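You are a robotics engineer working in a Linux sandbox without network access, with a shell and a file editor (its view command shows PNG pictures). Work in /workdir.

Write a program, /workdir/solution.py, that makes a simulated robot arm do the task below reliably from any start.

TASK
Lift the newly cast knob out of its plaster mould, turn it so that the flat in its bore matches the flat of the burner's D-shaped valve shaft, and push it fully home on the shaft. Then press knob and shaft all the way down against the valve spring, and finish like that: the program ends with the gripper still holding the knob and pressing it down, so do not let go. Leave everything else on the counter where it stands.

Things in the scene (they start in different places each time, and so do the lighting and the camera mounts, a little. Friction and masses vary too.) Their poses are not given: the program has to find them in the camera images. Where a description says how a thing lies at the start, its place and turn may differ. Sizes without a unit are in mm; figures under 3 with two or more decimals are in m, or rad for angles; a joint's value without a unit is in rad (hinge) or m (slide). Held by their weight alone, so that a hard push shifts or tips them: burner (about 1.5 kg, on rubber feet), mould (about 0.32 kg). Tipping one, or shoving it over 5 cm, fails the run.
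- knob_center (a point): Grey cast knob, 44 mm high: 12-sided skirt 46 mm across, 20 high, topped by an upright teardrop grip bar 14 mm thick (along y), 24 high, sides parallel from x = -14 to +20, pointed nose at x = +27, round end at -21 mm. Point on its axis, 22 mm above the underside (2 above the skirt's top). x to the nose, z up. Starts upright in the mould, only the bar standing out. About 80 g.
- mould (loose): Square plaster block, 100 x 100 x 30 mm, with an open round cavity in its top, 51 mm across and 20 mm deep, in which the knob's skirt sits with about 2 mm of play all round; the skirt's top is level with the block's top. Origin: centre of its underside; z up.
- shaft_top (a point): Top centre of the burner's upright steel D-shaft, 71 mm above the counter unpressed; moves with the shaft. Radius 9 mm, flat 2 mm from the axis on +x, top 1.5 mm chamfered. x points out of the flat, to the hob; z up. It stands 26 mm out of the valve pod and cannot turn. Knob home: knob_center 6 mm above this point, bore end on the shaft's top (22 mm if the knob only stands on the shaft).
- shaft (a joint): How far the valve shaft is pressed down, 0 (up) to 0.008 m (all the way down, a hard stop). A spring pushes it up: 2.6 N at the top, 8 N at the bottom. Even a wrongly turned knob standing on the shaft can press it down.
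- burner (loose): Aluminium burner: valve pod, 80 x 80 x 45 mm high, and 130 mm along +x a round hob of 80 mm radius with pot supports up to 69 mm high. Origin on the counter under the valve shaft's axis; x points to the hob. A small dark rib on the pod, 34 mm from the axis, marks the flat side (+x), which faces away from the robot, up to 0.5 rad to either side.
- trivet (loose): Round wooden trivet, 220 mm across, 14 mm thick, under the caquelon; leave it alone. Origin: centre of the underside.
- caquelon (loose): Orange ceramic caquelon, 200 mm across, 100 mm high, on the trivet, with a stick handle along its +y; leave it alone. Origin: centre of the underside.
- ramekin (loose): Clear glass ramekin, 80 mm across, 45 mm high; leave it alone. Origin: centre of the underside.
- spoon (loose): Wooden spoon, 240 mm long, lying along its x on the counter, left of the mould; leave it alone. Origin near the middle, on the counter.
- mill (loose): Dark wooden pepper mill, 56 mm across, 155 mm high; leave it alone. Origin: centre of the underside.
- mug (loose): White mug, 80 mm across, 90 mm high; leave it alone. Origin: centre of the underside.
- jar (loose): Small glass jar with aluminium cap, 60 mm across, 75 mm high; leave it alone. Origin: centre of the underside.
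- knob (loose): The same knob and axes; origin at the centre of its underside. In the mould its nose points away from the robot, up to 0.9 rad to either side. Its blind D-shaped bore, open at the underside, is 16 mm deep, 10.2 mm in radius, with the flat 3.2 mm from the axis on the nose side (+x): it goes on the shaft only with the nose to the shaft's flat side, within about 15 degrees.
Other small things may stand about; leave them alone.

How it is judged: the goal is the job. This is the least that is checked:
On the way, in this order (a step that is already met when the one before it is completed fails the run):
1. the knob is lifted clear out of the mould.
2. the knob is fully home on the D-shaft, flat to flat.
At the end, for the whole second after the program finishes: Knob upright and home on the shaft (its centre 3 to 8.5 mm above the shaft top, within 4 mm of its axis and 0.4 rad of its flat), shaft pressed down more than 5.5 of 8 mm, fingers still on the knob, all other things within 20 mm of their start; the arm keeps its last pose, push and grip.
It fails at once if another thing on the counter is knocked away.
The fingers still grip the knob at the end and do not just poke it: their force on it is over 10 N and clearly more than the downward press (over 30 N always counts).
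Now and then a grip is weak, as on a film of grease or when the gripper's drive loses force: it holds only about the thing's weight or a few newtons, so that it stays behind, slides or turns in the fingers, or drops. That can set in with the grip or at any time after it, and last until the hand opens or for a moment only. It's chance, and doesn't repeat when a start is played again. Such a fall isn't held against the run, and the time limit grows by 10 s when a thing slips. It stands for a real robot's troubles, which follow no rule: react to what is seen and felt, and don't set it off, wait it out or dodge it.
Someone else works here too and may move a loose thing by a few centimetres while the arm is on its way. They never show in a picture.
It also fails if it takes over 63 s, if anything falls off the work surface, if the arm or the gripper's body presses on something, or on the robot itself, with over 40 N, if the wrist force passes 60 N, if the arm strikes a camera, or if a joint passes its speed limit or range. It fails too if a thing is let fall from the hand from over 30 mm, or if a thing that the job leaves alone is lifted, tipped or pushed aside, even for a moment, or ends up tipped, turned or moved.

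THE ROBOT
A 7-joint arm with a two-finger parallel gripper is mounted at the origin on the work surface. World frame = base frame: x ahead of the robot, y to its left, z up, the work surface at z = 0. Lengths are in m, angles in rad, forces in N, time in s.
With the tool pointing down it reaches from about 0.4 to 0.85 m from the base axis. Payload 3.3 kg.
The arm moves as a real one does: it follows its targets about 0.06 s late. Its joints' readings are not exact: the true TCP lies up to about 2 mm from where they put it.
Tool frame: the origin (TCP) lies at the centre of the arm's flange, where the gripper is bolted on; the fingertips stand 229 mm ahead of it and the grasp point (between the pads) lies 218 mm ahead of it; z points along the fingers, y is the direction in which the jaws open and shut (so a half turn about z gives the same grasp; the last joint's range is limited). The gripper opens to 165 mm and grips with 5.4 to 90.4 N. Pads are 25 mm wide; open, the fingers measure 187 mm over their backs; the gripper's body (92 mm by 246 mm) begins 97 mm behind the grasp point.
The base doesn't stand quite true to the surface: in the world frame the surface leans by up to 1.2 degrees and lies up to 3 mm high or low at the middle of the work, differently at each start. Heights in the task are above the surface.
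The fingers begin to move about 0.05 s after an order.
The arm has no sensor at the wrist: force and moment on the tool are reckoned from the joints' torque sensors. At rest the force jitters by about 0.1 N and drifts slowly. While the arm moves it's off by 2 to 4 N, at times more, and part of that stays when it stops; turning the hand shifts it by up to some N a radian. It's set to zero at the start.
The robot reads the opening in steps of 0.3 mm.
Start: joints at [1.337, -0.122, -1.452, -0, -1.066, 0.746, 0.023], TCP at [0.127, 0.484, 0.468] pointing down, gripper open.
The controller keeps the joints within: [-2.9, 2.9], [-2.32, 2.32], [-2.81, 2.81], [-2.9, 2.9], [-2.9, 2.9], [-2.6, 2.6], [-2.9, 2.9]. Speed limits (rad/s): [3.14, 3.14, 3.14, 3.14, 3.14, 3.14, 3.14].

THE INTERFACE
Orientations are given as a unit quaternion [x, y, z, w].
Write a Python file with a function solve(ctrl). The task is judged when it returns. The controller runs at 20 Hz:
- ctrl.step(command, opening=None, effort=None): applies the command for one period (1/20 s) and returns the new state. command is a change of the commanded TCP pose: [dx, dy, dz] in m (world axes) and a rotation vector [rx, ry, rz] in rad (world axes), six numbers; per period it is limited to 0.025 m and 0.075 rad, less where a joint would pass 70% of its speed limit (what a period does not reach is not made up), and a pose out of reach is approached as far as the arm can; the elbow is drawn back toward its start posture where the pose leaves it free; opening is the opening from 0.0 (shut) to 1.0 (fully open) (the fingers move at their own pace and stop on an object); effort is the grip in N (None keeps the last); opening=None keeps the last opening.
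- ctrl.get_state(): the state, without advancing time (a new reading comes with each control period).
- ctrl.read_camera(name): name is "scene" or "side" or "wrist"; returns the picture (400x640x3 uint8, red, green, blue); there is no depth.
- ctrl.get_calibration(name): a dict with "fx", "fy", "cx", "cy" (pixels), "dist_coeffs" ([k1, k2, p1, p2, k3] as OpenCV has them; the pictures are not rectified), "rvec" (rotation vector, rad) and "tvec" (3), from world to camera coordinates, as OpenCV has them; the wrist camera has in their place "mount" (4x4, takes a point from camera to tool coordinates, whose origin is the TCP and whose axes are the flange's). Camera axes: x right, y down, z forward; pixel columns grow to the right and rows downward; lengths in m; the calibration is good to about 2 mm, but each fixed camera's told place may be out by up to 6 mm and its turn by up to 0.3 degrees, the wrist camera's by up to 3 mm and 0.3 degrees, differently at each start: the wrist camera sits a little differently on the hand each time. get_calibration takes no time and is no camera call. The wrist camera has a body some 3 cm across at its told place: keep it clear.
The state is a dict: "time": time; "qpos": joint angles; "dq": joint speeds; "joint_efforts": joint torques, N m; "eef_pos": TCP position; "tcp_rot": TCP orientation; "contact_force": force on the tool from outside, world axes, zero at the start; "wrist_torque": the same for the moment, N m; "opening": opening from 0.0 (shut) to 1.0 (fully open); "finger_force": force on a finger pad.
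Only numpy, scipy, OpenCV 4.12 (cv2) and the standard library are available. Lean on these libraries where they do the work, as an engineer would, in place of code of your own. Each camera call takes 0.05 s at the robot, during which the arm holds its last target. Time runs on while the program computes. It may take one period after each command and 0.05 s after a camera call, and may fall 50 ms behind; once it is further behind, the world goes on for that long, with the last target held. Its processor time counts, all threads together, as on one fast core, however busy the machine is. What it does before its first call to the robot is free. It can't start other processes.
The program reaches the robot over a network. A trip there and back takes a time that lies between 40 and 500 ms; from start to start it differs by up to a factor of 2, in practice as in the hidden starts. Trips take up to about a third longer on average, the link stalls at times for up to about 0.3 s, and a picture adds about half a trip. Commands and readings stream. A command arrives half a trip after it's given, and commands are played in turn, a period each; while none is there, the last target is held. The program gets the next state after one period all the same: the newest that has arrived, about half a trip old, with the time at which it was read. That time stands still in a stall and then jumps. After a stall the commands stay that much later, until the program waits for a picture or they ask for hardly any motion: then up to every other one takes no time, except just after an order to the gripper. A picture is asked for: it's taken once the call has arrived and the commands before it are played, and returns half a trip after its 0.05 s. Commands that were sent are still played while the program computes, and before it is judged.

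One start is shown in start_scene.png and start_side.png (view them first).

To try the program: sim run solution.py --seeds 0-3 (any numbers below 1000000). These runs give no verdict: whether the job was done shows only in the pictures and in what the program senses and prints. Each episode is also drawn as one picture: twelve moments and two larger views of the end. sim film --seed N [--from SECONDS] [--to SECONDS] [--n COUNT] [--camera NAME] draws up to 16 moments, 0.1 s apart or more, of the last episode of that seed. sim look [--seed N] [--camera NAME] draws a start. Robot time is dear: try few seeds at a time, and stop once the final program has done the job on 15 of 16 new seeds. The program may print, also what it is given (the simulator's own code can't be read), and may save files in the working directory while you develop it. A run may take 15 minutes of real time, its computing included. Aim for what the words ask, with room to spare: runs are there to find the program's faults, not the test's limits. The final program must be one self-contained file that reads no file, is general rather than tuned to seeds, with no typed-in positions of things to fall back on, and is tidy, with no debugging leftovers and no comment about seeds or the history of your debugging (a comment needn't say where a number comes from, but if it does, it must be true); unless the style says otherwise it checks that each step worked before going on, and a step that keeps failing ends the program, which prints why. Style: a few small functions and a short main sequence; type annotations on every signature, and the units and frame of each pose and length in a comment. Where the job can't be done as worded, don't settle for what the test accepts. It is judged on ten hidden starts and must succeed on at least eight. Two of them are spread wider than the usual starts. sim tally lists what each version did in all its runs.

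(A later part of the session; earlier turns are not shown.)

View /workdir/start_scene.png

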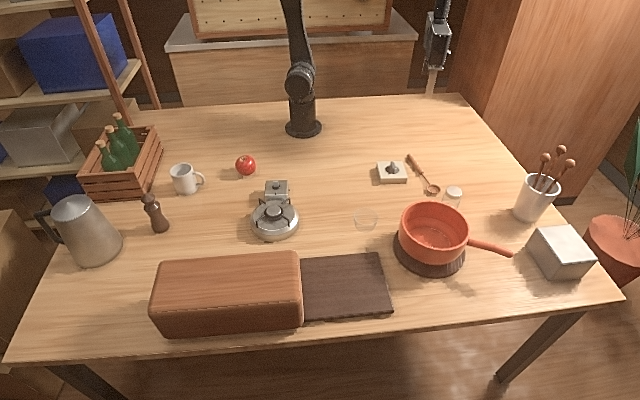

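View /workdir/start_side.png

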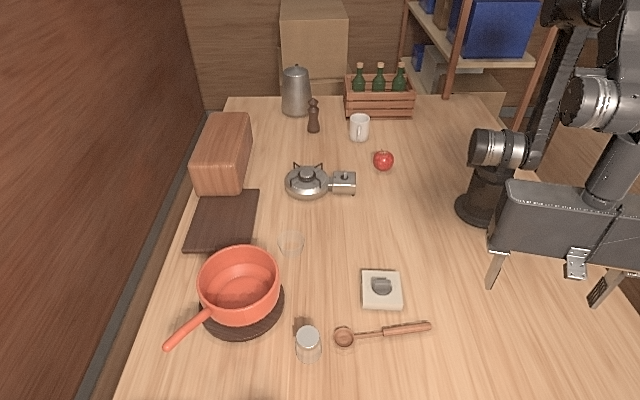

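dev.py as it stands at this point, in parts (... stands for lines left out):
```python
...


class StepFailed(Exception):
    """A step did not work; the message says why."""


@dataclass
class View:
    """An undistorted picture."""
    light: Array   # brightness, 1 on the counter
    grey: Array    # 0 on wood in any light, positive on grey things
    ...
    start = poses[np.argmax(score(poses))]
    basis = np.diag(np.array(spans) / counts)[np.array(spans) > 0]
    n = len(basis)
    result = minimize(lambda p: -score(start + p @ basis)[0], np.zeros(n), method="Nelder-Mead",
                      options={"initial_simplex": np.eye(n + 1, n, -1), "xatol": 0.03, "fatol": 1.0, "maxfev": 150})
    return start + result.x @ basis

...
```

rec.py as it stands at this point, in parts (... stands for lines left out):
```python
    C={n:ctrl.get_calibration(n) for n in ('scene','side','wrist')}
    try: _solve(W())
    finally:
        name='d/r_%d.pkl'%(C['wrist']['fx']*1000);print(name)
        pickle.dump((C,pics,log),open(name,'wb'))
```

```bash
cd /workdir; cat > solution.py <<'E'
"""Take the knob out of its mould, push it home on the burner's D-shaft and press it down.

Lengths are in m, angles in rad, forces in N. A "pose" is [x, y, z, yaw] in the world frame:
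for the mould the centre of its top, for the knob the centre of its skirt's top (yaw to the
nose), for the burner the centre of the pod's top (yaw to the hob).
An "outline" is a 2xNx3 array: edge points and their outward normals, in the frame of such a pose.
"""
from __future__ import annotations

from dataclasses import dataclass
from typing import Any, Callable

import cv2
import numpy as np
from scipy.optimize import minimize
from scipy.spatial.transform import Rotation

Array = np.ndarray

# The things (m).
MOULD_TOP = 0.030      # above the counter
POD_TOP = 0.045        # above the counter
SHAFT_HEIGHT = 0.026   # above the pod, unpressed
SHAFT_TRAVEL = 0.008
SKIRT_HEIGHT = 0.020
BAR_HEIGHT = 0.024     # above the skirt
BORE_DEPTH = 0.016

# The hand (m, N).
FINGER_LENGTH = 0.229  # TCP to fingertips, along the tool's z
MAX_OPENING = 0.165
OPEN = 0.034           # clears the bar, and leaves the fingertips over the skirt
TIP_GAP = 0.001        # fingertips above the skirt while gripping
VIEW_HEIGHT = 0.075    # fingertips above a pose that is being looked at
CARRY_HEIGHT = 0.120   # fingertips above the counter between places
STIFFNESS = 5000.0     # of the arm against a vertical contact, N/m
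FIRM_GRIP, LIGHT_GRIP = 60.0, 5.4
TOUCH, BLOCKED, PRESS = 6.0, 13.0, 18.0  # upward force on the tool; the spring alone gives 8 N


class StepFailed(Exception):
    """A step did not work; the message says why."""


class KnobLost(StepFailed):
    """The knob is not between the fingers."""


# ---------------------------------------------------------------- pictures

@dataclass
class View:
    """An undistorted picture."""
    light: Array   # brightness, about 1 on the counter
    grey: Array    # 0 on wood in any light, positive on grey things
    matrix: Array  # 3x4, world (m) to pixels
    wrist: bool


def make_view(image: Array, calibration: dict[str, Any], world_to_camera: Array) -> View:
    """Prepare a picture; world_to_camera is 3x4 (m)."""
    c, wrist = calibration, "mount" in calibration
    k = np.array([[c["fx"], 0, c["cx"]], [0, c["fy"], c["cy"]], [0, 0, 1]])
    rgb = cv2.GaussianBlur(cv2.undistort(image.astype(np.float32), k, c["dist_coeffs"]), (0, 0), 0.7)
    counter = (rgb[:280:4, 40:600:4] if wrist else rgb[150:300:4, 200:450:4]).reshape(-1, 3)
    wood = float(np.median(counter[:, 2] / (counter[:, 0] + 1)))
    rgb /= np.median(counter.mean(axis=1))
    return View(rgb @ np.float32([1 / 3] * 3), rgb @ np.float32([-wood, 0, 1]) / (1 - wood),
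                k @ world_to_camera, wrist)


def sample(view: View, image: Array, points: Array) -> tuple[Array, Array]:
    """Values of image at AxBx3 world points (m), and which are in sight and not behind the hand."""
    h = (points @ view.matrix[:, :3].T + view.matrix[:, 3]).astype(np.float32)
    u, v = h[..., 0] / h[..., 2], h[..., 1] / h[..., 2]
    seen = (u > 2) & (u < 637) & (v > 2) & (v < 397)
    if view.wrist:
        seen &= (v < 158) | ((v < 280) & ((u > 335) | (u < 180)))
    return cv2.remap(image, u, v, cv2.INTER_LINEAR, borderMode=cv2.BORDER_REPLICATE), seen


def greyness(view: View, points: Array) -> Array:
    """0 (wood, or out of sight) to 1 (grey) at AxBx3 world points (m)."""
    grey, seen = sample(view, view.grey, points)
    return np.clip(2 * grey / (sample(view, view.light, points)[0] + 0.05), 0, 1) * seen


def grid(centre: Array, half: float, cell: float) -> Array:
    """A level square of points round centre, in centre's frame (m)."""
    a = np.arange(-round(half / cell), round(half / cell) + 1) * cell
    x, y = np.meshgrid(a, a, indexing="ij")
    return np.stack([x, y, 0 * x], axis=-1) + centre


def match(image: Array, template: Array) -> Array:
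    """Correlation of a square template centred on each cell of image."""
    pad = len(template) // 2
    padded = cv2.copyMakeBorder(image.astype(np.float32), pad, pad, pad, pad, cv2.BORDER_REPLICATE)
    return cv2.matchTemplate(padded, template.astype(np.float32), cv2.TM_CCOEFF_NORMED)


def peak(score: Array) -> tuple[int, ...]:
    return np.unravel_index(np.argmax(score), score.shape)


def turn(yaw: float) -> Array:
    return Rotation.from_rotvec([0, 0, yaw]).as_matrix()


def survey(views: list[View]) -> tuple[Array, Array]:
    """Rough poses of mould and burner: the grey shapes of their sizes in the fixed cameras."""
    cell = 0.005
    points = grid(np.array([0.55, 0.0, 0.025]), 0.5, cell)  # the counter within reach, world (m)
    maps = [greyness(view, points) for view in views]
    grey = (np.min(maps, axis=0) + np.mean(maps, axis=0)) / 2
    allowed = (points[..., 0] > 0.25) & (np.linalg.norm(points, axis=-1) < 0.85)

    yaws, middle = np.arange(-1.0, 1.01, 0.125), np.array([0.09, 0, 0])  # middle: burner frame (m)
    scores = []
    for yaw in yaws:
        x, y, _ = (grid(np.zeros(3), 0.16, cell) @ turn(yaw) + middle).transpose(2, 0, 1)
        shape = (np.hypot(x - 0.13, y) < 0.08) | ((abs(x - 0.02) < 0.06) & (abs(y) < 0.04))
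        scores.append(match(grey, shape) * allowed)
    i, row, column = peak(np.array(scores))
    pod = points[row, column] - turn(yaws[i]) @ middle

    x, y, _ = ((points - pod) @ turn(yaws[i])).transpose(2, 0, 1)
    allowed &= (np.hypot(x, y) > 0.08) & (np.hypot(x - 0.13, y) > 0.12)
    disc = np.linalg.norm(grid(np.zeros(3), 0.08, cell), axis=-1) < 0.056
    score = match(grey, disc) * cv2.blur(grey, (15, 15)) * allowed
    print("DBG survey", np.max(scores), score.max())
    if min(np.max(scores), score.max()) < 0.3:
        raise StepFailed("the fixed cameras do not show both mould and burner")
    return np.r_[points[peak(score)][:2], MOULD_TOP, 0.0], np.r_[pod[:2], POD_TOP, yaws[i]]


# ---------------------------------------------------------------- fitting outlines

def arc(radius: float, start: float, stop: float, centre: tuple[float, ...] = (0, 0, 0)) -> Array:
    """Outline of a level arc (m, rad)."""
    a = np.linspace(start, stop, round(radius * (stop - start) / 0.002) + 2)[1:-1]
    normals = np.c_[np.cos(a), np.sin(a), 0 * a]
    return np.stack([radius * normals + centre, normals])


def lines(corners: list[tuple[float, float]], z: float = 0.0) -> Array:
    """Outline of a level, anticlockwise polyline (m)."""
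    parts = []
    for a, b in zip(np.array(corners[:-1]), np.array(corners[1:])):
        length = np.linalg.norm(b - a)
        points = np.linspace([*a, z], [*b, z], round(length / 0.002) + 2)[1:-1]
        parts.append([points, np.tile([b[1] - a[1], a[0] - b[0], 0] / length, (len(points), 1))])
    return np.concatenate(parts, axis=1)


def square(half: float, z: float = 0.0) -> Array:
    """Outline of a level square (m)."""
    return lines([(half, -half), (half, half), (-half, half), (-half, -half), (half, -half)], z)


MOULD = square(0.050)
POD = square(0.040, -0.001)
COLLAR = arc(0.014, -np.pi, np.pi)  # the dark ring round the shaft's foot
SKIRT = arc(0.023, -np.pi, np.pi)
BAR = np.concatenate([
    lines([(-0.014, -0.007), (0.020, -0.007), (0.027, 0), (0.020, 0.007), (-0.014, 0.007)], BAR_HEIGHT),
    arc(0.007, np.pi / 2, 1.5 * np.pi, (-0.014, 0, BAR_HEIGHT))], axis=1)


def contrast(view: View, image: Array, outline: Array, poses: Array, gap: float = 0.0008) -> Array:
    """Inside minus outside, gap (m) either side of each outline point, per pose; 0 where hidden."""
    poses = np.atleast_2d(poses)[:, None, :]
    c, s = np.cos(poses[..., 3]), np.sin(poses[..., 3])
    sides = []
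    for x, y, z in ((outline[0] - gap * outline[1]).T, (outline[0] + gap * outline[1]).T):
        points = np.stack([c * x - s * y, s * x + c * y, z + 0 * c], axis=-1) + poses[..., :3]
        sides.append(sample(view, image, points))
    (inside, seen_inside), (outside, seen_outside) = sides
    return (inside - outside) * (seen_inside & seen_outside)


def strength(steps: Array) -> Array:
    """Score of an outline's contrasts that favours many edges over a few strong ones."""
    return np.arcsinh(steps / 0.05).mean(axis=-1)


def support(steps: Array) -> float:
    """Share of an outline's visible points that lie on an edge of the expected sign."""
    return np.count_nonzero(steps > 0.06) / max(np.count_nonzero(steps), 10)


def best_pose(score: Callable[[Array], Array], pose: Array, spans: list[float], counts: list[int]) -> Array:
    """Maximise score on a grid within spans (m, m, m, rad) of pose, then polish; a span of 0 is fixed."""
    axes = [np.linspace(-s, s, n) if n > 1 else [0.0] for s, n in zip(spans, counts)]
    poses = pose + np.stack(np.meshgrid(*axes), axis=-1).reshape(-1, 4)
    start = poses[np.argmax(score(poses))]
    basis = np.diag(np.divide(spans, counts))[np.array(spans) > 0]
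    n = len(basis)
    options = {"initial_simplex": np.eye(n + 1, n, -1), "xatol": 0.03, "fatol": 0.01, "maxfev": 150}
    result = minimize(lambda p: -score(start + p @ basis)[0], np.zeros(n), method="Nelder-Mead", options=options)
    return start + result.x @ basis


def find_ring(view: View, guess: Array, inner: float, outer: float, reach: float = 0.08) -> Array:
    """Pose of the best dark grey ring of these radii (m) within reach (m) of the pose guess."""
    cell = 0.001
    points = grid(guess[:3], reach + outer, cell)
    r = np.linalg.norm(grid(np.zeros(3), outer + 0.011, cell), axis=-1)
    light = sample(view, view.light, points)[0]
    score = match(light, (r < inner) | (r > outer)) * cv2.blur(greyness(view, points), (35, 35))
    print("DBG ring", score.max())
    return np.r_[points[peak(score)], guess[3]]


def fit_mould(view: View, guess: Array) -> Array | None:
    """Pose of the mould with the knob in it; its height comes from its apparent size."""
    pose = find_ring(view, guess, 0.0, 0.0255)
    pose = best_pose(lambda p: strength(contrast(view, view.grey, MOULD, p, 0.002)),
                     pose, [0, 0, 0, 0.8], [1, 1, 1, 41])
    pose = best_pose(lambda p: strength(contrast(view, view.grey, MOULD, p)),
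                     pose, [0.002, 0.002, 0.012, 0.02], [3, 3, 5, 3])
    print("DBG mould", pose, support(contrast(view, view.grey, MOULD, pose, 0.0015)))
    return pose if support(contrast(view, view.grey, MOULD, pose, 0.0015)) > 0.75 else None


def fit_knob(view: View, guess: Array, in_mould: bool) -> Array:
    """Pose of the upright knob close to guess. Its skirt is lighter than the gap in the mould, else darker."""
    def skirt(p: Array) -> Array:
        return strength(contrast(view, view.light, SKIRT, p)) * (1 if in_mould else -1)

    def whole(p: Array) -> Array:
        return skirt(p) + strength(abs(contrast(view, view.light, BAR, p)))

    pose = best_pose(skirt, guess * [1, 1, 1, 0], [0.002, 0.002, 0 if in_mould else 0.02, 0],
                     [5, 5, 1 if in_mould else 9, 1])
    pose = best_pose(whole, pose, [0.001, 0.001, 0, 1.6 if in_mould else np.pi], [3, 3, 1, 90])
    print("DBG knob", pose, (pose - guess)[:2] * 1e3, skirt(pose), whole(pose))
    return pose


def fit_loose_knob(view: View, guess: Array) -> Array | None:
    """Pose of a knob that stands upright in the open."""
    pose = fit_knob(view, find_ring(view, guess, 0.0, 0.023, 0.13), in_mould=False)
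    return pose if support(-contrast(view, view.light, SKIRT, pose, 0.0015)) > 0.7 else None


def fit_burner(view: View, guess: Array) -> Array | None:
    """Pose of the burner: its place from the collar, its height and yaw from the pod."""
    pose = find_ring(view, guess, 0.009, 0.014)
    pod = best_pose(lambda p: strength(contrast(view, view.grey, POD, p, 0.0012)),
                    pose, [0.001, 0.001, 0.008, 0.4], [1, 1, 3, 21])
    pose = best_pose(lambda p: -strength(contrast(view, view.light, COLLAR, p)),
                     pod, [0.002, 0.002, 0, 0], [5, 5, 1, 1])
    shares = (support(contrast(view, view.grey, POD, pod, 0.002)),
              support(-contrast(view, view.light, COLLAR, pose, 0.0015)))
    print("DBG burner", pose, (pod - pose)[:2] * 1e3, shares)
    return pose if min(shares) > 0.65 else None


def still_there(view: View, outline: Array, pose: Array) -> bool:
    """Whether the visible part of a grey thing's outline still lies at pose."""
    moves = grid(np.zeros(3), 0.036, 0.003).reshape(-1, 3)
    scores = strength(contrast(view, view.grey, outline, pose + np.c_[moves, 0 * moves[:, 0]], 0.002))
    near = np.linalg.norm(moves, axis=1) < 0.005
    print("DBG still", scores[near].max(), scores[~near].max(), moves[np.argmax(scores)], support(contrast(view, view.grey, outline, pose, 0.003)))
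    return support(contrast(view, view.grey, outline, pose, 0.003)) > 0.5


# ---------------------------------------------------------------- the robot

class Robot:
    """Streams smooth moves with the tool pointing down, and keeps the newest state."""

    def __init__(self, ctrl: Any) -> None:
        self.ctrl = ctrl
        self.calibration = {name: ctrl.get_calibration(name) for name in ("scene", "side", "wrist")}
        self.mount = np.array(self.calibration["wrist"]["mount"], float)  # 4x4, camera to tool (m)
        self.state = ctrl.get_state()
        self.target = self.tool()  # 4x4, commanded tool to world (m)
        self.held_at = self.tip()  # where the fingertips last had something between them, world (m)

    def tool(self) -> Array:
        """4x4, measured tool to world (m)."""
        pose = np.eye(4)
        pose[:3, :3] = Rotation.from_quat(self.state["tcp_rot"]).as_matrix()
        pose[:3, 3] = self.state["eef_pos"]
        return pose

    def tip(self) -> Array:
        """Measured point between the fingertips, world (m)."""
        return self.tool()[:3] @ [0, 0, FINGER_LENGTH, 1]

    def holding(self) -> bool:
        return 0.010 < self.state["opening"] * MAX_OPENING < 0.018

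    def step(self, command: Array, **gripper: float | None) -> None:
        self.state = self.ctrl.step(command, **gripper)
        if self.holding() and self.state["finger_force"] > 0:
            self.held_at = self.tip()

    def shift(self, delta: Array, speed: float = 0.3, spin: Array | None = None) -> None:
        """Move the TCP by delta (world, m) and the rotation vector spin (world, rad); speed in m/s."""
        spin = np.zeros(3) if spin is None else spin
        length = np.linalg.norm(delta)
        seconds = max(1.5 * length / speed, 1.2 * np.linalg.norm(spin), np.sqrt(4 * length), 0.05)
        u = np.linspace(0, 1, int(np.ceil(20 * seconds)) + 1)
        for share in np.diff(3 * u**2 - 2 * u**3):
            self.step(np.r_[delta, spin] * share)
        self.target[:3, 3] += delta
        self.target[:3, :3] = Rotation.from_rotvec(spin).as_matrix() @ self.target[:3, :3]

    def move(self, tip: Array, yaw: float, speed: float = 0.3) -> None:
        """Bring the fingertips to tip (world, m), with the camera on the side yaw points to."""
        rotation = turn(yaw) @ np.diag([-1.0, 1.0, -1.0])
        spin = Rotation.from_matrix(rotation @ self.target[:3, :3].T).as_rotvec()
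        self.shift(tip + [0, 0, FINGER_LENGTH] - self.target[:3, 3], speed, spin)

    def move_to_height(self, z: float, speed: float = 0.15) -> None:
        """Bring the fingertips straight up or down to z (world, m)."""
        self.shift(np.array([0, 0, z + FINGER_LENGTH - self.target[2, 3]]), speed)

    def settle(self, periods: int = 3, camera: str = "wrist") -> Array:
        """Come to rest. A picture is taken only after all commands are played, so the state is fresh."""
        for _ in range(periods):
            self.step(np.zeros(6))
        image = self.ctrl.read_camera(camera)
        self.state = self.ctrl.get_state()
        return image

    def fingers(self, opening: float, effort: float, periods: int = 5) -> None:
        """Order an opening (m) and a grip (N), and wait for the result."""
        self.step(np.zeros(6), opening=opening / MAX_OPENING, effort=effort)
        if periods:
            self.settle(periods)

    def look(self, camera: str = "wrist", periods: int = 4) -> View:
        """Take a picture while free of contact; later moves count from the pose measured now."""
        image, c = self.settle(periods, camera), self.calibration[camera]
        self.target = self.tool()
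        if camera == "wrist":
            return make_view(image, c, np.linalg.inv(self.target @ self.mount)[:3])
        return make_view(image, c, np.c_[cv2.Rodrigues(c["rvec"])[0], c["tvec"]])

    def upward_force(self) -> float:
        return float(self.state["contact_force"][2])

    def feel_down(self, heights: Array, limit: float) -> bool:
        """Lower the fingertips through heights (world, m); True once the upward force passes limit (N)."""
        for z in heights:
            self.move_to_height(z)
            self.settle()
            print("DBG  feel %.1f s cmd %.1f at %.1f" % (self.state["time"], z * 1e3, self.tip()[2] * 1e3), self.state["contact_force"].round(1), "lim %.1f" % limit, "grip %.1f %.1f" % (self.state["finger_force"], self.state["opening"] * 165))
            if self.upward_force() > limit:
                return True
        return False


# ---------------------------------------------------------------- the steps

def inspect(robot: Robot, fit: Callable[[View, Array], Array | None], guess: Array, yaw: float,
            name: str) -> tuple[Array, View]:
    """Measure a thing's pose from above, always at the same place in the picture, ahead of the hand."""
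    for _ in range(4):
        tip = guess[:3] + turn(yaw) @ [-0.097, 0.014, VIEW_HEIGHT]  # offset in the viewing frame (m)
        robot.move(tip, yaw)
        view = robot.look()
        pose = fit(view, guess)
        if pose is None:
            yaw += 0.3 if yaw < 0 else -0.3
        elif np.linalg.norm((pose - guess)[:2]) < 0.016:
            return pose, view
        else:
            guess = pose
    raise StepFailed(f"the wrist camera cannot make out the {name}")


def find_knob_in_mould(robot: Robot, mould: Array) -> tuple[Array, Array]:
    """Poses of mould and knob. Two looks a turn apart also correct the camera's place on the hand."""
    for _ in range(3):
        knobs, frames = [], []
        for yaw in (1.0, -0.4):
            mould, view = inspect(robot, fit_mould, mould, yaw, "mould")
            knobs.append(np.array([mould, fit_knob(view, mould, in_mould=True)]))
            frames.append(robot.tool()[:2, :2])
        error = np.linalg.solve(frames[0] - frames[1], (knobs[1] - knobs[0])[:, :2].mean(axis=0))
        print("DBG e", error)
        if np.linalg.norm(error) < 0.007 and abs(knobs[0][1, 3] - knobs[1][1, 3]) < 0.12:
            robot.mount[:2, 3] += error
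            mean = np.mean(knobs, axis=0)
            mean[:, :2] += np.mean(frames, axis=0) @ error
            return np.r_[mean[0, :3], mould[3]], mean[1]
    raise StepFailed("two looks at the knob keep disagreeing")


def grip(robot: Robot) -> None:
    """Close on the bar; open and close again if the grip is weak."""
    for _ in range(3):
        robot.fingers(0.0, FIRM_GRIP)
        print("DBG grip", robot.state["finger_force"], robot.state["opening"] * 165)
        if robot.holding() and robot.state["finger_force"] > 0.8 * FIRM_GRIP:
            return
        robot.fingers(OPEN, FIRM_GRIP)
    raise KnobLost("the fingers get no firm grip on the bar")


def check_held(robot: Robot) -> None:
    if not robot.holding():
        raise KnobLost("the knob slipped out of the fingers")


def pick(robot: Robot, knob: Array, mould: Array | None) -> float:
    """Grip the bar with the fingertips on the skirt and lift; returns the skirt's felt z (world, m)."""
    robot.held_at = knob[:3]
    robot.move(knob[:3] + [0, 0, BAR_HEIGHT + 0.016], knob[3])
    view = robot.look()
    if mould is not None and not still_there(view, MOULD, mould):
        raise KnobLost("the mould has been moved")
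    robot.move(knob[:3] + [0, 0, BAR_HEIGHT + 0.008], knob[3])
    heights = knob[2] + np.array([0.019, 0.003, -0.001, -0.004, -0.007, -0.010])
    if not robot.feel_down(heights, robot.upward_force() + TOUCH) or robot.tip()[2] > knob[2] + 0.012:
        raise KnobLost("the fingertips did not land on the skirt")
    skirt = robot.tip()[2]
    robot.move_to_height(skirt + TIP_GAP)
    grip(robot)
    robot.move_to_height(skirt + SKIRT_HEIGHT + 0.008)
    robot.settle()
    check_held(robot)
    robot.move_to_height(CARRY_HEIGHT)
    return skirt


def push_home(robot: Robot, burner: Array, z_error: float, nudge: Array) -> float | None:
    """Lower the knob on the shaft to the hard stop; returns the free upward force (N), or None if not home.

    z_error (m) is felt minus seen height; nudge is added to the aim, in the burner's frame (m).
    """
    level = burner[2] + z_error + SHAFT_HEIGHT + SKIRT_HEIGHT + TIP_GAP  # tips when the knob meets the shaft
    home = level - BORE_DEPTH - SHAFT_TRAVEL
    aim = np.r_[burner[:2], level] + turn(burner[3]) @ [*nudge, 0]
    robot.move(aim + [0, 0, 0.027], burner[3])
    view = robot.look()
    check_held(robot)
    if not still_there(view, POD, burner):
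        return None
    free = robot.upward_force()
    robot.move(aim + [0, 0, 0.012], burner[3])
    print("DBG level %.1f home %.1f" % (level * 1e3, home * 1e3))
    stopped = robot.feel_down(np.arange(level + 0.006, home - 0.013, -0.005), free + BLOCKED)
    check_held(robot)
    if stopped and robot.tip()[2] > home + BORE_DEPTH / 2:
        # A light grip lets the knob align itself, and slide back up if it has slipped down.
        robot.fingers(0.0, LIGHT_GRIP, 3)
        start = robot.target[2, 3] - FINGER_LENGTH
        stopped = robot.feel_down(np.arange(start - 0.002, home - 0.013, -0.003), free + 2 * BLOCKED)
        robot.fingers(0.0, FIRM_GRIP, 3)
        check_held(robot)
    print("DBG stop error %.1f" % ((robot.tip()[2] - home) * 1e3), "xy", (robot.tip() - aim)[:2] * 1e3)
    return free if stopped and robot.tip()[2] < home + BORE_DEPTH / 2 else None


def press(robot: Robot, free: float) -> None:
    """Hold the seated knob on the hard stop with a firm grip; free is the force reading (N) out of contact."""
    for _ in range(8):
        excess = robot.upward_force() - free - PRESS
        print("DBG press %.1f grip %.1f z %.1f" % (excess + PRESS, robot.state["finger_force"], robot.tip()[2] * 1e3), robot.state["contact_force"])
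        check_held(robot)
        if robot.state["finger_force"] < 0.8 * FIRM_GRIP:
            robot.fingers(OPEN, FIRM_GRIP)
            grip(robot)
        elif abs(excess) > 3.0:
            robot.shift(np.array([0, 0, excess / STIFFNESS]))
            robot.settle()
        else:
            return
    raise StepFailed("the press on the knob does not settle")


def mount_knob(robot: Robot, burner: Array, z_error: float) -> None:
    """Carry the held knob to the shaft, seat it and press it down."""
    for nudge in np.array([[0, 0], [0, 0], [0.002, 0], [-0.002, 0], [0, 0.002], [0, -0.002]]):
        burner[:], _ = inspect(robot, fit_burner, burner, burner[3], "burner")
        check_held(robot)
        free = push_home(robot, burner, z_error, nudge)
        if free is not None:
            return press(robot, free)
        print("The knob is not home; measuring the burner again.")
        robot.move_to_height(CARRY_HEIGHT)
    raise StepFailed("the knob does not go on the shaft")


def find_lost_knob(robot: Robot, mould: Array) -> tuple[Array | None, Array]:
    """Open the hand and look for the knob where it was last held; returns its mould (if in it) and its pose."""
    lost_at = robot.held_at
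    robot.fingers(OPEN, FIRM_GRIP, 0)
    robot.move_to_height(CARRY_HEIGHT)
    if np.linalg.norm((lost_at - mould[:3])[:2]) < 0.03:
        try:
            mould, view = inspect(robot, fit_mould, mould, 0.0, "mould")
            return mould, fit_knob(view, mould, in_mould=True)
        except StepFailed:
            print("The knob is not in the mould.")
    return None, inspect(robot, fit_loose_knob, np.r_[lost_at[:2], MOULD_TOP, 0.0], 0.0, "dropped knob")[0]


def run(robot: Robot) -> None:
    robot.fingers(OPEN, FIRM_GRIP, 0)
    mould, burner = survey([robot.look(camera, 0) for camera in ("scene", "side")])
    mould, knob = find_knob_in_mould(robot, mould)
    holder, z_error = mould, 0.0
    for _ in range(4):
        try:
            skirt = pick(robot, knob, holder)
            if holder is not None:
                z_error = skirt - knob[2]
            print("DBG z_error", z_error)
            return mount_knob(robot, burner, z_error)
        except KnobLost as reason:
            print(f"Looking for the knob again: {reason}.")
            holder, knob = find_lost_knob(robot, mould)
    raise StepFailed("the knob keeps getting lost")


def solve(ctrl: Any) -> None:
    try:
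        run(Robot(ctrl))
        print("Done: the knob is home and held down on the valve's hard stop.")
    except StepFailed as reason:
        print(f"Stopped: {reason}.")
E
sed -i "s#name='d/r_%d.pkl'%(C\['wrist'\]\['fx'\]\*1000)#name='d/r_%d.pkl'%(abs(C['scene']['tvec'][0])*1e6)#" rec.py
cat solution.py rec.py > dev.py; sim run dev.py --seeds 3-6
```

```text
seed 3: stopped at 63.00 s: out of time (63.0 s)
  peaks (forces smoothed over 0.04 s; joint_speed as a share of its limit): {'wrist_N': 35.91, 'joint_speed': 0.47}; upsets: ['burner was moved 25 mm at 15.2 s']
  printed:
    DBG survey 0.88629234 0.8612181
    DBG ring 0.707783
    DBG mould [ 0.3138  0.3174  0.0263 -0.2814] 1.0
    DBG knob [ 0.3145  0.3167  0.0263 -0.2577] [ 0.7167 -0.6643] [1.4463] [3.6948]
    DBG ring 0.71827984
    DBG mould [ 0.3127  0.3169  0.0264 -0.2795] 1.0
    DBG knob [ 0.3129  0.3163  0.0264 -0.2744] [ 0.2651 -0.5272] [1.6561] [3.923]
    DBG e [0.     0.0011]
    DBG still 1.0946761 0.9304336 [ 0.    -0.003  0.   ] 1.0
    DBG  feel 7.9 s cmd 45.4 at 44.6 [ 0.4 -2.6 -1.3] lim 5.4 grip 0.0 34.1
    DBG  feel 8.9 s cmd 29.4 at 28.9 [ 0.6 -1.3 -3. ] lim 5.4 grip 0.0 34.1
    DBG  feel 9.7 s cmd 25.4 at 25.4 [-0.7 -2.9 -1.9] lim 5.4 grip 0.6 34.1
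    DBG  feel 10.5 s cmd 22.4 at 25.0 [-3.3 -4.7 15.4] lim 5.4 grip 9.0 34.1
    DBG grip 65.16212299019571 13.797930283224401
    DBG z_error -0.0013586345233275593
    DBG ring 0.7247349
    DBG burner [ 0.422  -0.2436  0.0215  0.078 ] [-0.3479  0.3503] (np.float64(0.975), np.float64(1.0))
    DBG ring 0.70457375
    DBG burner [ 0.4221 -0.2476  0.0238  0.0742] [-0.3816  0.9055] (np.float64(0.975), np.float64(1.0))
    DBG still 0.92269504 1.0645139 [0.009 0.003 0.   ] 0.9615384615384616
    DBG level 69.4 home 45.4
    DBG  feel 20.6 s cmd 75.4 at 76.8 [-1.9 -3.4  6. ] lim 11.2 grip 62.7 13.8
    DBG  feel 21.4 s cmd 70.4 at 75.7 [-3.9 -1.6 24.6] lim 11.2 grip 63.0 13.8
    DBG  feel 22.8 s cmd 68.4 at 67.8 [-2.5 -2.1  0.6] lim 24.2 grip 11.8 14.1
    DBG  feel 23.6 s cmd 65.4 at 65.5 [-3.4 -1.8  1.2] lim 24.2 grip 12.1 14.1
    DBG  feel 24.4 s cmd 62.4 at 62.4 [-4.4  0.2  3.3] lim 24.2 grip 12.4 14.1
    DBG  feel 25.1 s cmd 59.4 at 60.9 [-6.5  2.3 12. ] lim 24.2 grip 13.7 14.1
    DBG  feel 26.0 s cmd 56.4 at 60.6 [-8.7  3.2 24.7] lim 24.2 grip 16.3 14.1
    DBG stop error 15.2 xy [-0.5318  0.4897]
    The knob is not home; measuring the burner again.
    DBG ring 0.7156526
    DBG burner [ 0.4218 -0.2456  0.0224  0.0791] [-0.2806  0.8411] (np.float64(0.975), np.float64(1.0))
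    DBG still 1.0022115 1.0673432 [-0.006  0.     0.   ] 0.8888888888888888
    DBG level 68.0 home 44.0
    DBG  feel 31.1 s cmd 74.0 at 74.7 [-0.4 -2.3 -1.3] lim 11.3 grip 63.0 13.8
    DBG  feel 31.9 s cmd 69.0 at 69.3 [-0.9 -3.9 -1.8] lim 11.3 grip 63.0 13.8
    DBG  feel 32.7 s cmd 64.0 at 65.0 [-3.2 -3.2  2.6] lim 11.3 grip 63.4 13.8
    DBG  feel 33.5 s cmd 59.0 at 60.9 [-3.8 -2.3 12.1] lim 11.3 grip 64.4 13.8
    DBG  feel 35.0 s cmd 57.0 at 60.7 [-5.  -0.7 18.5] lim 24.3 grip 18.2 14.1
    DBG  feel 35.8 s cmd 54.0 at 60.5 [-7.4  1.1 32.6] lim 24.3 grip 20.4 14.1
    DBG stop error 16.4 xy [-0.4049 -0.9195]
    The knob is not home; measuring the burner again.
    DBG ring 0.7115862
    DBG burner [ 0.4243 -0.246   0.0239  0.0795] [-0.3602  0.8922] (np.float64(0.975), np.float64(1.0))
    DBG still 0.89432 1.0947647 [-0.009  0.     0.   ] 0.8333333333333334
    DBG level 69.6 home 45.6
    DBG  feel 40.9 s cmd 75.6 at 77.4 [-1.7 -0.9  4.6] lim 11.8 grip 63.7 13.8
    DBG  feel 41.7 s cmd 70.6 at 76.3 [-4.1  1.3 26.5] lim 11.8 grip 66.7 13.8
    DBG  feel 43.2 s cmd 68.6 at 76.0 [-4.2  2.  32. ] lim 24.8 grip 27.7 14.1
    DBG stop error 30.5 xy [ 0.1158 -0.9682]
    The knob is not home; measuring the burner again.
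    DBG ring 0.7166163
    DBG burner [ 0.4216 -0.2453  0.0227  0.08  ] [-0.3739  0.8831] (np.float64(0.98125), np.float64(1.0))
    DBG still 1.0040972 1.0700328 [-0.006  0.     0.   ] 0.8888888888888888
    DBG level 68.3 home 44.3
    DBG  feel 48.3 s cmd 74.3 at 74.7 [-0.3 -2.7 -3.8] lim 9.1 grip 75.9 13.8
    DBG  feel 49.1 s cmd 69.3 at 69.4 [ 0.9 -1.7 -2.6] lim 9.1 grip 75.9 13.8
    DBG  feel 49.9 s cmd 64.3 at 65.2 [ 0.6 -2.3  2.3] lim 9.1 grip 76.3 13.8
    DBG  feel 50.7 s cmd 59.3 at 60.9 [-0.4 -0.8 12.7] lim 9.1 grip 77.4 13.8
    DBG  feel 52.2 s cmd 57.3 at 60.7 [-2.5 -0.4 19.7] lim 22.1 grip 22.3 14.1
    DBG  feel 53.0 s cmd 54.3 at 60.5 [-5.6  0.1 33.1] lim 22.1 grip 24.0 14.1
    DBG stop error 16.1 xy [ 0.1756 -0.7049]
    The knob is not home; measuring the burner again.
    DBG ring 0.71522367
    DBG burner [ 0.4235 -0.2458  0.0232  0.0815] [-0.3091  0.9416] (np.float64(0.975), np.float64(1.0))
    DBG still 0.93006593 1.0922384 [-0.009  0.     0.   ] 0.8214285714285714
    DBG level 68.8 home 44.8
    DBG  feel 58.2 s cmd 74.8 at 76.8 [ 1.  -1.8  5.3] lim 10.3 grip 68.7 13.8
    DBG  feel 59.0 s cmd 69.8 at 75.9 [-4.2  0.8 25.7] lim 10.3 grip 71.7 13.8
    DBG  feel 60.6 s cmd 67.8 at 75.7 [-5.   2.1 32.3] lim 23.3 grip 27.1 14.1
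    DBG stop error 30.8 xy [ 0.3288 -0.9133]
    The knob is not home; measuring the burner again.
    d/r_6180.pkl
seed 4: stopped at 63.00 s: out of time (63.0 s)
  peaks (forces smoothed over 0.04 s; joint_speed as a share of its limit): {'wrist_N': 38.8, 'joint_speed': 0.44}
  printed:
    DBG survey 0.9183141 0.7679576
    DBG ring 0.7532783
    DBG mould [ 0.5612  0.3184  0.0295 -0.2588] 1.0
    DBG knob [ 0.562   0.3189  0.0295 -0.2906] [0.782 0.471] [1.5662] [3.5465]
    DBG ring 0.7774712
    DBG mould [ 0.5609  0.3157  0.0297 -0.2609] 1.0
    DBG knob [ 0.5619  0.3163  0.0297 -0.2903] [1.0549 0.5475] [1.547] [3.6832]
    DBG e [0.0019 0.0008]
    DBG still 1.1833396 0.7603767 [0. 0. 0.] 0.9850746268656716
    DBG  feel 8.7 s cmd 48.6 at 48.6 [ 3.5  4.6 -0.5] lim 3.5 grip 0.0 34.1
    DBG  feel 9.7 s cmd 32.6 at 32.4 [3.3 4.  1.8] lim 3.5 grip 0.0 34.1
    DBG  feel 10.3 s cmd 28.6 at 31.8 [ 0.6  4.5 10.3] lim 3.5 grip 4.9 34.1
    DBG grip 63.19490398944254 13.797930283224401
    DBG z_error 0.0021835603995908406
    DBG ring 0.7794621
    DBG burner [ 0.4961 -0.1758  0.0328 -0.4164] [0.0613 0.4414] (np.float64(0.99375), np.float64(1.0))
    DBG ring 0.7604276
    DBG burner [ 0.4937 -0.178   0.0335 -0.4252] [0.3234 0.6734] (np.float64(0.9875), np.float64(1.0))
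    DBG still 0.972202 0.9964061 [-0.003  0.006  0.   ] 1.0
    DBG level 82.6 home 58.6
    DBG  feel 19.6 s cmd 88.6 at 88.3 [ 3.   8.  -0.2] lim 12.0 grip 62.5 13.8
    DBG  feel 20.4 s cmd 83.6 at 83.4 [ 3.3  8.7 -0.7] lim 12.0 grip 62.5 13.8
    DBG  feel 21.1 s cmd 78.6 at 78.6 [ 1.1 10.4  3.7] lim 12.0 grip 62.6 13.8
    DBG  feel 21.9 s cmd 73.6 at 74.1 [ 0.9 12.1  7.1] lim 12.0 grip 62.9 13.8
    DBG  feel 22.6 s cmd 68.6 at 71.5 [-1.3 14.4 20.1] lim 12.0 grip 64.2 13.8
    DBG  feel 24.0 s cmd 66.6 at 71.3 [-3.4 14.1 27. ] lim 25.0 grip 14.3 14.1
    DBG stop error 12.7 xy [1.181  0.7799]
    The knob is not home; measuring the burner again.
    DBG ring 0.76745087
    DBG burner [ 0.4942 -0.178   0.0325 -0.4286] [0.2529 0.5156] (np.float64(0.9875), np.float64(1.0))
    DBG still 0.97635204 1.0135847 [-0.003  0.006  0.   ] 1.0
    DBG level 81.7 home 57.7
    DBG  feel 29.1 s cmd 87.7 at 88.5 [ 2.2  7.3 -0.3] lim 12.3 grip 68.6 13.8
    DBG  feel 29.9 s cmd 82.7 at 83.1 [ 1.5  8.1 -1.5] lim 12.3 grip 68.9 13.8
    DBG  feel 30.5 s cmd 77.7 at 78.7 [ 2.6 12.4 -0.9] lim 12.3 grip 69.0 13.8
    DBG  feel 31.4 s cmd 72.7 at 74.4 [ 2.  10.8  3.7] lim 12.3 grip 69.3 13.8
    DBG  feel 32.2 s cmd 67.7 at 71.5 [-1.3 10.3 18.3] lim 12.3 grip 70.8 13.8
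    DBG  feel 33.6 s cmd 65.7 at 71.4 [-2.4 12.1 24.5] lim 25.3 grip 13.2 14.1
    DBG  feel 34.5 s cmd 62.7 at 71.1 [-4.9 13.5 36.8] lim 25.3 grip 18.1 14.1
    DBG stop error 13.4 xy [1.0003 0.7775]
    The knob is not home; measuring the burner again.
    DBG ring 0.7651657
    DBG burner [ 0.4947 -0.1772  0.0325 -0.4271] [0.3246 0.4023] (np.float64(0.9875), np.float64(1.0))
    DBG still 0.97347057 1.0179989 [-0.006  0.006  0.   ] 0.8461538461538461
    DBG level 81.6 home 57.6
    DBG  feel 39.5 s cmd 87.6 at 89.2 [0.7 6.1 4.5] lim 12.5 grip 75.2 13.8
    DBG  feel 40.2 s cmd 82.6 at 86.7 [-2.3  8.1 20.8] lim 12.5 grip 77.7 13.8
    DBG  feel 41.6 s cmd 80.6 at 86.3 [ 1.3  6.1 20.6] lim 25.5 grip 15.2 14.1
    DBG  feel 42.4 s cmd 77.6 at 78.6 [4.  5.2 5.4] lim 25.5 grip 5.6 14.1
    DBG  feel 43.2 s cmd 74.6 at 76.3 [ 4.6  7.6 10.2] lim 25.5 grip 5.9 14.1
    DBG  feel 44.0 s cmd 71.6 at 74.1 [ 1.2  9.1 12.1] lim 25.5 grip 8.0 14.1
    DBG  feel 44.8 s cmd 68.6 at 72.1 [-0.1  9.4 17.8] lim 25.5 grip 10.6 14.1
    DBG  feel 45.6 s cmd 65.6 at 71.6 [-3.6  9.3 28.9] lim 25.5 grip 15.6 14.1
    DBG stop error 13.9 xy [0.3132 0.9755]
    The knob is not home; measuring the burner again.
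    DBG ring 0.76371974
    DBG burner [ 0.4947 -0.1772  0.0333 -0.4209] [0.6984 0.4305] (np.float64(0.9875), np.float64(1.0))
    DBG still 1.0061511 1.0068544 [-0.006  0.006  0.   ] 0.8653846153846154
    DBG level 82.5 home 58.5
    DBG  feel 50.7 s cmd 88.5 at 89.2 [ 4.1  6.4 -3.4] lim 12.6 grip 72.7 13.8
    DBG  feel 51.4 s cmd 83.5 at 84.1 [ 6.1  6.3 -0.8] lim 12.6 grip 72.6 13.8
    DBG  feel 52.2 s cmd 78.5 at 79.4 [5.9 7.4 2.7] lim 12.6 grip 72.6 13.8
    DBG  feel 53.0 s cmd 73.5 at 74.4 [5.4 5.5 6.7] lim 12.6 grip 72.8 13.8
    DBG  feel 53.8 s cmd 68.5 at 71.9 [ 5.3  6.4 21.6] lim 12.6 grip 73.6 13.8
    DBG  feel 55.2 s cmd 66.5 at 71.4 [ 1.3  8.7 26.5] lim 25.6 grip 14.6 14.1
    DBG stop error 12.8 xy [ 1.4249 -0.5184]
    The knob is not home; measuring the burner again.
    DBG ring 0.76501
    DBG burner [ 0.495  -0.1771  0.0331 -0.4235] [0.4438 0.4969] (np.float64(0.9875), np.float64(1.0))
    DBG still 1.0513518 1.0236924 [-0.003  0.003  0.   ] 0.8867924528301887
    DBG level 82.3 home 58.3
    DBG  feel 60.2 s cmd 88.3 at 89.2 [0.5 5.1 0.3] lim 12.8 grip 71.2 13.8
    DBG  feel 60.9 s cmd 83.3 at 83.6 [0.5 3.5 0.4] lim 12.8 grip 71.3 13.8
    DBG  feel 61.7 s cmd 78.3 at 79.5 [-3.   1.5  2. ] lim 12.8 grip 71.5 13.8
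    DBG  feel 62.5 s cmd 73.3 at 75.1 [-3.3  0.7  4.8] lim 12.8 grip 71.8 13.8
    d/r_3996.pkl
seed 5: stopped at 63.00 s: out of time (63.0 s)
  peaks (forces smoothed over 0.04 s; joint_speed as a share of its limit): {'wrist_N': 38.72, 'joint_speed': 0.51}
  printed:
    DBG survey 0.8706058 0.8419397
    DBG ring 0.7442575
    DBG mould [ 0.4088  0.1641  0.0319 -0.3687] 0.9497206703910615
    DBG knob [ 0.4093  0.1648  0.0319 -0.6208] [0.5241 0.6509] [1.4393] [3.5541]
    DBG ring 0.7404305
    DBG mould [ 0.4089  0.1589  0.0313 -0.3839] 1.0
    DBG knob [ 0.4087  0.16    0.0313 -0.6393] [-0.2341  1.052 ] [1.4782] [3.8267]
    DBG e [0.0036 0.0013]
    DBG still 1.113673 0.93134385 [0. 0. 0.] 0.8541666666666666
    DBG  feel 9.1 s cmd 50.6 at 50.6 [ 4.1 -2.8  0.9] lim 5.1 grip 0.0 34.1
    DBG  feel 10.1 s cmd 34.6 at 34.3 [ 4.9 -3.3 -0.3] lim 5.1 grip 0.0 34.1
    DBG  feel 10.8 s cmd 30.6 at 32.8 [ 3.8 -4.1  7.4] lim 5.1 grip 4.0 34.1
    DBG grip 60.07968560260451 13.797930283224401
    DBG z_error 0.0011657390773718579
    DBG ring 0.74535716
    DBG burner [ 0.4788  0.0161  0.0281 -0.2189] [-0.3715  0.6758] (np.float64(0.975), np.float64(1.0))
    DBG still 0.92148435 0.98214614 [-0.006  0.003  0.   ] 0.8867924528301887
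    DBG level 76.2 home 52.2
    DBG  feel 17.3 s cmd 82.2 at 82.8 [ 4.2 -0.7 -0.3] lim 11.7 grip 60.0 13.8
    DBG  feel 18.2 s cmd 77.2 at 77.3 [ 4.  -2.9 -1.7] lim 11.7 grip 60.0 13.8
    DBG  feel 19.0 s cmd 72.2 at 73.3 [ 3.8 -2.4  3.4] lim 11.7 grip 60.1 13.8
    DBG  feel 19.8 s cmd 67.2 at 68.0 [ 6.  -2.8  7.7] lim 11.7 grip 60.1 13.8
    DBG  feel 20.6 s cmd 62.2 at 67.0 [ 1.2 -2.3 27.3] lim 11.7 grip 60.7 13.8
    DBG  feel 22.1 s cmd 60.2 at 66.7 [-0.4 -1.8 34.1] lim 24.7 grip 20.3 14.1
    DBG stop error 14.4 xy [ 2.3087 -0.7538]
    The knob is not home; measuring the burner again.
    DBG ring 0.7342399
    DBG burner [ 0.479   0.0138  0.0294 -0.225 ] [-0.74    0.7777] (np.float64(0.975), np.float64(1.0))
    DBG still 0.97747153 0.9383613 [0.003 0.003 0.   ] 0.8703703703703703
    DBG level 77.5 home 53.5
    DBG  feel 27.2 s cmd 83.5 at 84.5 [ 4.8 -0.1 -0.3] lim 11.9 grip 71.8 13.8
    DBG  feel 28.1 s cmd 78.5 at 79.2 [ 4.1  1.  -0.2] lim 11.9 grip 71.8 13.8
    DBG  feel 28.9 s cmd 73.5 at 74.3 [3.6 3.4 2.6] lim 11.9 grip 72.0 13.8
    DBG  feel 29.7 s cmd 68.5 at 69.9 [2.8 3.  5. ] lim 11.9 grip 72.4 13.8
    DBG  feel 30.5 s cmd 63.5 at 67.1 [ 3.7  3.8 14.3] lim 11.9 grip 73.5 13.8
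    DBG  feel 31.9 s cmd 61.5 at 66.9 [ 1.3  4.2 22.8] lim 24.9 grip 12.2 14.1
    DBG  feel 32.7 s cmd 58.5 at 66.6 [-2.1  4.2 37. ] lim 24.9 grip 18.3 14.1
    DBG stop error 13.0 xy [ 1.3108 -0.412 ]
    The knob is not home; measuring the burner again.
    DBG ring 0.73870873
    DBG burner [ 0.479   0.0139  0.0298 -0.2216] [-0.2402  0.6633] (np.float64(0.975), np.float64(1.0))
    DBG still 0.9362815 0.9620789 [-0.006  0.003  0.   ] 0.8333333333333334
    DBG level 78.0 home 54.0
    DBG  feel 38.1 s cmd 84.0 at 84.5 [2.6 1.9 0.6] lim 12.2 grip 77.7 13.8
    DBG  feel 38.9 s cmd 79.0 at 79.7 [-1.2  2.5  0.5] lim 12.2 grip 77.9 13.8
    DBG  feel 39.7 s cmd 74.0 at 74.7 [0.3 3.5 1.5] lim 12.2 grip 77.9 13.8
    DBG  feel 40.5 s cmd 69.0 at 70.3 [-0.1  3.1  5.5] lim 12.2 grip 78.4 13.8
    DBG  feel 41.3 s cmd 64.0 at 67.0 [-1.8  3.9 18. ] lim 12.2 grip 80.0 13.8
    DBG  feel 42.9 s cmd 62.0 at 66.9 [-4.4  3.6 24.3] lim 25.2 grip 12.8 14.1
    DBG  feel 43.7 s cmd 59.0 at 66.5 [-7.2  4.1 37.1] lim 25.2 grip 18.0 14.1
    DBG stop error 12.6 xy [0.6286 0.0246]
    The knob is not home; measuring the burner again.
    DBG ring 0.742233
    DBG burner [ 0.479   0.0138  0.0293 -0.2239] [-0.6669  0.7247] (np.float64(0.975), np.float64(1.0))
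    DBG still 0.9948939 0.95773077 [-0.003  0.003  0.   ] 0.9811320754716981
    DBG level 77.5 home 53.5
    DBG  feel 49.1 s cmd 83.5 at 84.4 [ 5.3 -3.9 -0.9] lim 12.6 grip 76.8 13.8
    DBG  feel 50.0 s cmd 78.5 at 79.2 [ 6.6 -3.1  2.1] lim 12.6 grip 76.4 13.8
    DBG  feel 50.8 s cmd 73.5 at 74.7 [11.1 -0.9  1.5] lim 12.6 grip 76.5 13.8
    DBG  feel 51.6 s cmd 68.5 at 70.2 [ 8.6 -2.2  4.4] lim 12.6 grip 76.8 13.8
    DBG  feel 52.4 s cmd 63.5 at 67.0 [ 5.  -2.4 18. ] lim 12.6 grip 78.5 13.8
    DBG  feel 54.0 s cmd 61.5 at 66.8 [ 2.9 -2.3 26.9] lim 25.6 grip 14.4 14.1
    DBG stop error 13.4 xy [ 1.9778 -0.3474]
    The knob is not home; measuring the burner again.
    DBG ring 0.7359866
    DBG burner [ 0.479   0.0138  0.0286 -0.2239] [-0.5487  0.8359] (np.float64(0.975), np.float64(1.0))
    DBG still 0.93185264 0.96996003 [-0.006  0.003  0.   ] 0.8363636363636363
    DBG level 76.8 home 52.8
    DBG  feel 59.1 s cmd 82.8 at 83.7 [ 3.9 -2.4  0.3] lim 11.5 grip 72.5 13.8
    DBG  feel 60.0 s cmd 77.8 at 78.1 [3.  1.  0.1] lim 11.5 grip 72.5 13.8
    DBG  feel 60.8 s cmd 72.8 at 74.0 [ 3.4 -1.8  1.6] lim 11.5 grip 72.8 13.8
    DBG  feel 61.7 s cmd 67.8 at 68.8 [ 3.3 -0.6  5.9] lim 11.5 grip 73.2 13.8
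    DBG  feel 62.5 s cmd 62.8 at 66.9 [-0.1  0.5 21.6] lim 11.5 grip 75.5 13.8
    d/r_3717.pkl
seed 6: stopped at 63.00 s: out of time (63.0 s, 0.05 s of it while the program computed)
  peaks (forces smoothed over 0.04 s; joint_speed as a share of its limit): {'wrist_N': 35.02, 'joint_speed': 0.51}
  printed:
    DBG survey 0.9333719 0.77349466
    DBG ring 0.77251107
    DBG mould [ 0.418   0.33    0.0365 -0.1393] 1.0
    DBG knob [0.4187 0.3293 0.0365 0.204 ] [ 0.7483 -0.7593] [1.7411] [3.5104]
    DBG ring 0.85176665
    DBG mould [ 0.4166  0.3286  0.0379 -0.1378] 1.0
    DBG knob [0.4174 0.3279 0.0379 0.2014] [ 0.8028 -0.6648] [1.7616] [3.7814]
    DBG e [0.0007 0.0014]
    DBG still 1.1999664 0.6937193 [0. 0. 0.] 0.9222222222222223
    DBG  feel 7.5 s cmd 56.2 at 55.9 [ 1.9 -3.1  1.3] lim 5.4 grip 0.0 34.1
    DBG  feel 8.3 s cmd 40.2 at 39.8 [ 0.3 -3.4  0.6] lim 5.4 grip 0.0 34.1
    DBG  feel 9.0 s cmd 36.2 at 36.6 [ 0.7 -2.9  1.4] lim 5.4 grip 0.0 34.1
    DBG  feel 9.6 s cmd 33.2 at 35.7 [-0.6 -7.1 14.4] lim 5.4 grip 6.8 34.1
    DBG grip 6.221419972607691 14.079520697167757
    DBG grip 62.71309045938324 13.797930283224401
    DBG z_error -0.0015670559177182602
    DBG ring 0.83145696
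    DBG burner [ 0.4732 -0.1864  0.0405 -0.1324] [-0.6086  0.0866] (np.float64(0.9875), np.float64(1.0))
    DBG still 0.9415699 0.9888245 [-0.006  0.003  0.   ] 0.9444444444444444
    DBG level 85.9 home 61.9
    DBG  feel 18.8 s cmd 91.9 at 92.2 [ 1.9 -4.3 -0.7] lim 11.9 grip 61.9 13.8
    DBG  feel 19.4 s cmd 86.9 at 86.7 [ 3.3 -3.   0.7] lim 11.9 grip 62.0 13.8
    DBG  feel 20.0 s cmd 81.9 at 82.4 [ 1.5 -3.2  2.3] lim 11.9 grip 62.0 13.8
    DBG  feel 20.8 s cmd 76.9 at 77.4 [ 1.4 -4.7  3.3] lim 11.9 grip 62.0 13.8
    DBG  feel 21.4 s cmd 71.9 at 72.6 [ 1.4 -2.6  5.6] lim 11.9 grip 62.2 13.8
    DBG  feel 22.1 s cmd 66.9 at 70.3 [-3.4 -0.8 23.3] lim 11.9 grip 63.3 13.8
    DBG  feel 23.2 s cmd 64.9 at 70.1 [-5.3 -0.5 29.6] lim 24.9 grip 16.6 14.1
    DBG stop error 8.1 xy [ 0.885  -1.2532]
    The knob is not home; measuring the burner again.
    DBG ring 0.8414577
    DBG burner [ 0.4725 -0.1867  0.0396 -0.1259] [-0.4703  0.5086] (np.float64(0.9875), np.float64(1.0))
    DBG still 0.96091545 0.93830997 [-0.003  0.     0.   ] 1.0
    DBG level 85.0 home 61.0
    DBG  feel 27.6 s cmd 91.0 at 92.1 [ 1.4 -3.5  0.2] lim 12.7 grip 66.5 13.8
    DBG  feel 28.3 s cmd 86.0 at 86.5 [ 0.8 -4.9  0.7] lim 12.7 grip 66.5 13.8
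    DBG  feel 28.9 s cmd 81.0 at 81.8 [ 0.  -5.7 -1.7] lim 12.7 grip 66.5 13.8
    DBG  feel 29.6 s cmd 76.0 at 77.2 [ 0.4 -3.4  2.8] lim 12.7 grip 66.7 13.8
    DBG  feel 30.2 s cmd 71.0 at 72.2 [ 0.5 -2.6  6.9] lim 12.7 grip 67.0 13.8
    DBG  feel 30.8 s cmd 66.0 at 70.2 [-3.1 -1.9 23.3] lim 12.7 grip 68.6 13.8
    DBG  feel 32.0 s cmd 64.0 at 70.0 [-6.2 -1.5 31. ] lim 25.7 grip 20.1 14.1
    DBG stop error 9.1 xy [ 1.2982 -0.2724]
    The knob is not home; measuring the burner again.
    DBG ring 0.83403546
    DBG burner [ 0.4724 -0.187   0.0401 -0.1336] [-0.9758  0.5109] (np.float64(0.9875), np.float64(1.0))
    DBG still 0.95905143 0.9226947 [-0.003  0.003  0.   ] 1.0
    DBG level 85.5 home 61.5
    DBG  feel 36.4 s cmd 91.5 at 92.6 [-0.4 -4.6 -1.4] lim 10.7 grip 66.6 13.8
    DBG  feel 37.1 s cmd 86.5 at 86.9 [-1.5 -3.6 -0.4] lim 10.7 grip 66.7 13.8
    DBG  feel 37.8 s cmd 81.5 at 82.3 [-3.7 -2.9  0.2] lim 10.7 grip 66.9 13.8
    DBG  feel 38.4 s cmd 76.5 at 77.3 [-3.7 -1.6  0.7] lim 10.7 grip 67.1 13.8
    DBG  feel 39.1 s cmd 71.5 at 72.9 [-5.  -0.4  4.9] lim 10.7 grip 67.5 13.8
    DBG  feel 39.7 s cmd 66.5 at 70.3 [-8.3  0.7 20.1] lim 10.7 grip 69.0 13.8
    DBG  feel 40.8 s cmd 64.5 at 70.1 [-9.9  1.2 27.1] lim 23.7 grip 19.8 14.1
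    DBG stop error 8.6 xy [1.0032 0.1936]
    The knob is not home; measuring the burner again.
    DBG ring 0.8291589
    DBG burner [ 0.4725 -0.1868  0.0385 -0.121 ] [-0.3696  0.53  ] (np.float64(0.9875), np.float64(1.0))
    DBG still 0.91609687 0.9848175 [-0.006  0.003  0.   ] 0.8867924528301887
    DBG level 84.0 home 60.0
    DBG  feel 45.3 s cmd 90.0 at 90.8 [ 2.8 -2.5  0.1] lim 10.2 grip 66.5 13.8
    DBG  feel 45.9 s cmd 85.0 at 85.5 [ 2.1 -3.4 -0. ] lim 10.2 grip 66.4 13.8
    DBG  feel 46.6 s cmd 80.0 at 80.8 [ 2.6 -4.5 -0.2] lim 10.2 grip 66.3 13.8
    DBG  feel 47.2 s cmd 75.0 at 76.0 [ 3.2 -4.8  1.8] lim 10.2 grip 66.6 13.8
    DBG  feel 47.9 s cmd 70.0 at 71.0 [ 2.8 -4.2  8.1] lim 10.2 grip 66.8 13.8
    DBG  feel 48.7 s cmd 65.0 at 70.1 [-0.2 -0.2 29.3] lim 10.2 grip 68.6 13.8
    DBG  feel 49.8 s cmd 63.0 at 70.0 [-1.6 -0.3 36.4] lim 23.2 grip 20.7 14.1
    DBG stop error 10.0 xy [ 2.2736 -0.1126]
    The knob is not home; measuring the burner again.
    DBG ring 0.8299907
    DBG burner [ 0.4728 -0.187   0.0396 -0.1256] [-0.5659  0.5666] (np.float64(0.9875), np.float64(1.0))
    DBG still 0.993941 0.9519297 [-0.003  0.003  0.   ] 1.0
    DBG level 85.0 home 61.0
    DBG  feel 54.5 s cmd 91.0 at 92.1 [-0.2 -3.8 -1.1] lim 15.6 grip 66.8 13.8
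    DBG  feel 55.1 s cmd 86.0 at 86.5 [-0.1 -4.8  0.5] lim 15.6 grip 66.8 13.8
    DBG  feel 55.8 s cmd 81.0 at 81.9 [ 1.8 -6.3 -0.8] lim 15.6 grip 66.8 13.8
    DBG  feel 56.4 s cmd 76.0 at 77.2 [-0.1 -4.4  3.7] lim 15.6 grip 67.0 13.8
    DBG  feel 57.1 s cmd 71.0 at 72.2 [ 1.1 -4.5  6. ] lim 15.6 grip 67.3 13.8
    DBG  feel 57.7 s cmd 66.0 at 70.2 [-2.5 -3.1 21.8] lim 15.6 grip 69.0 13.8
    DBG  feel 58.9 s cmd 64.0 at 70.1 [-4.3 -1.9 28.9] lim 28.6 grip 18.7 14.1
    DBG stop error 9.0 xy [ 1.4361 -0.1446]
    The knob is not home; measuring the burner again.
    DBG ring 0.8267558
    DBG burner [ 0.4726 -0.187   0.0381 -0.1271] [-0.3794  0.4742] (np.float64(0.9875), np.float64(1.0))
    DBG still 0.8974064 0.93570393 [0.009 0.    0.   ] 1.0
    DBG level 83.5 home 59.5
    d/r_389.pkl
seed 3 drawn, picture: /workdir/pics/film_8_3.png
seed 4 drawn, picture: /workdir/pics/film_8_4.png
seed 5 drawn, picture: /workdir/pics/film_8_5.png
seed 6 drawn, picture: /workdir/pics/film_8_6.png
4 run
```

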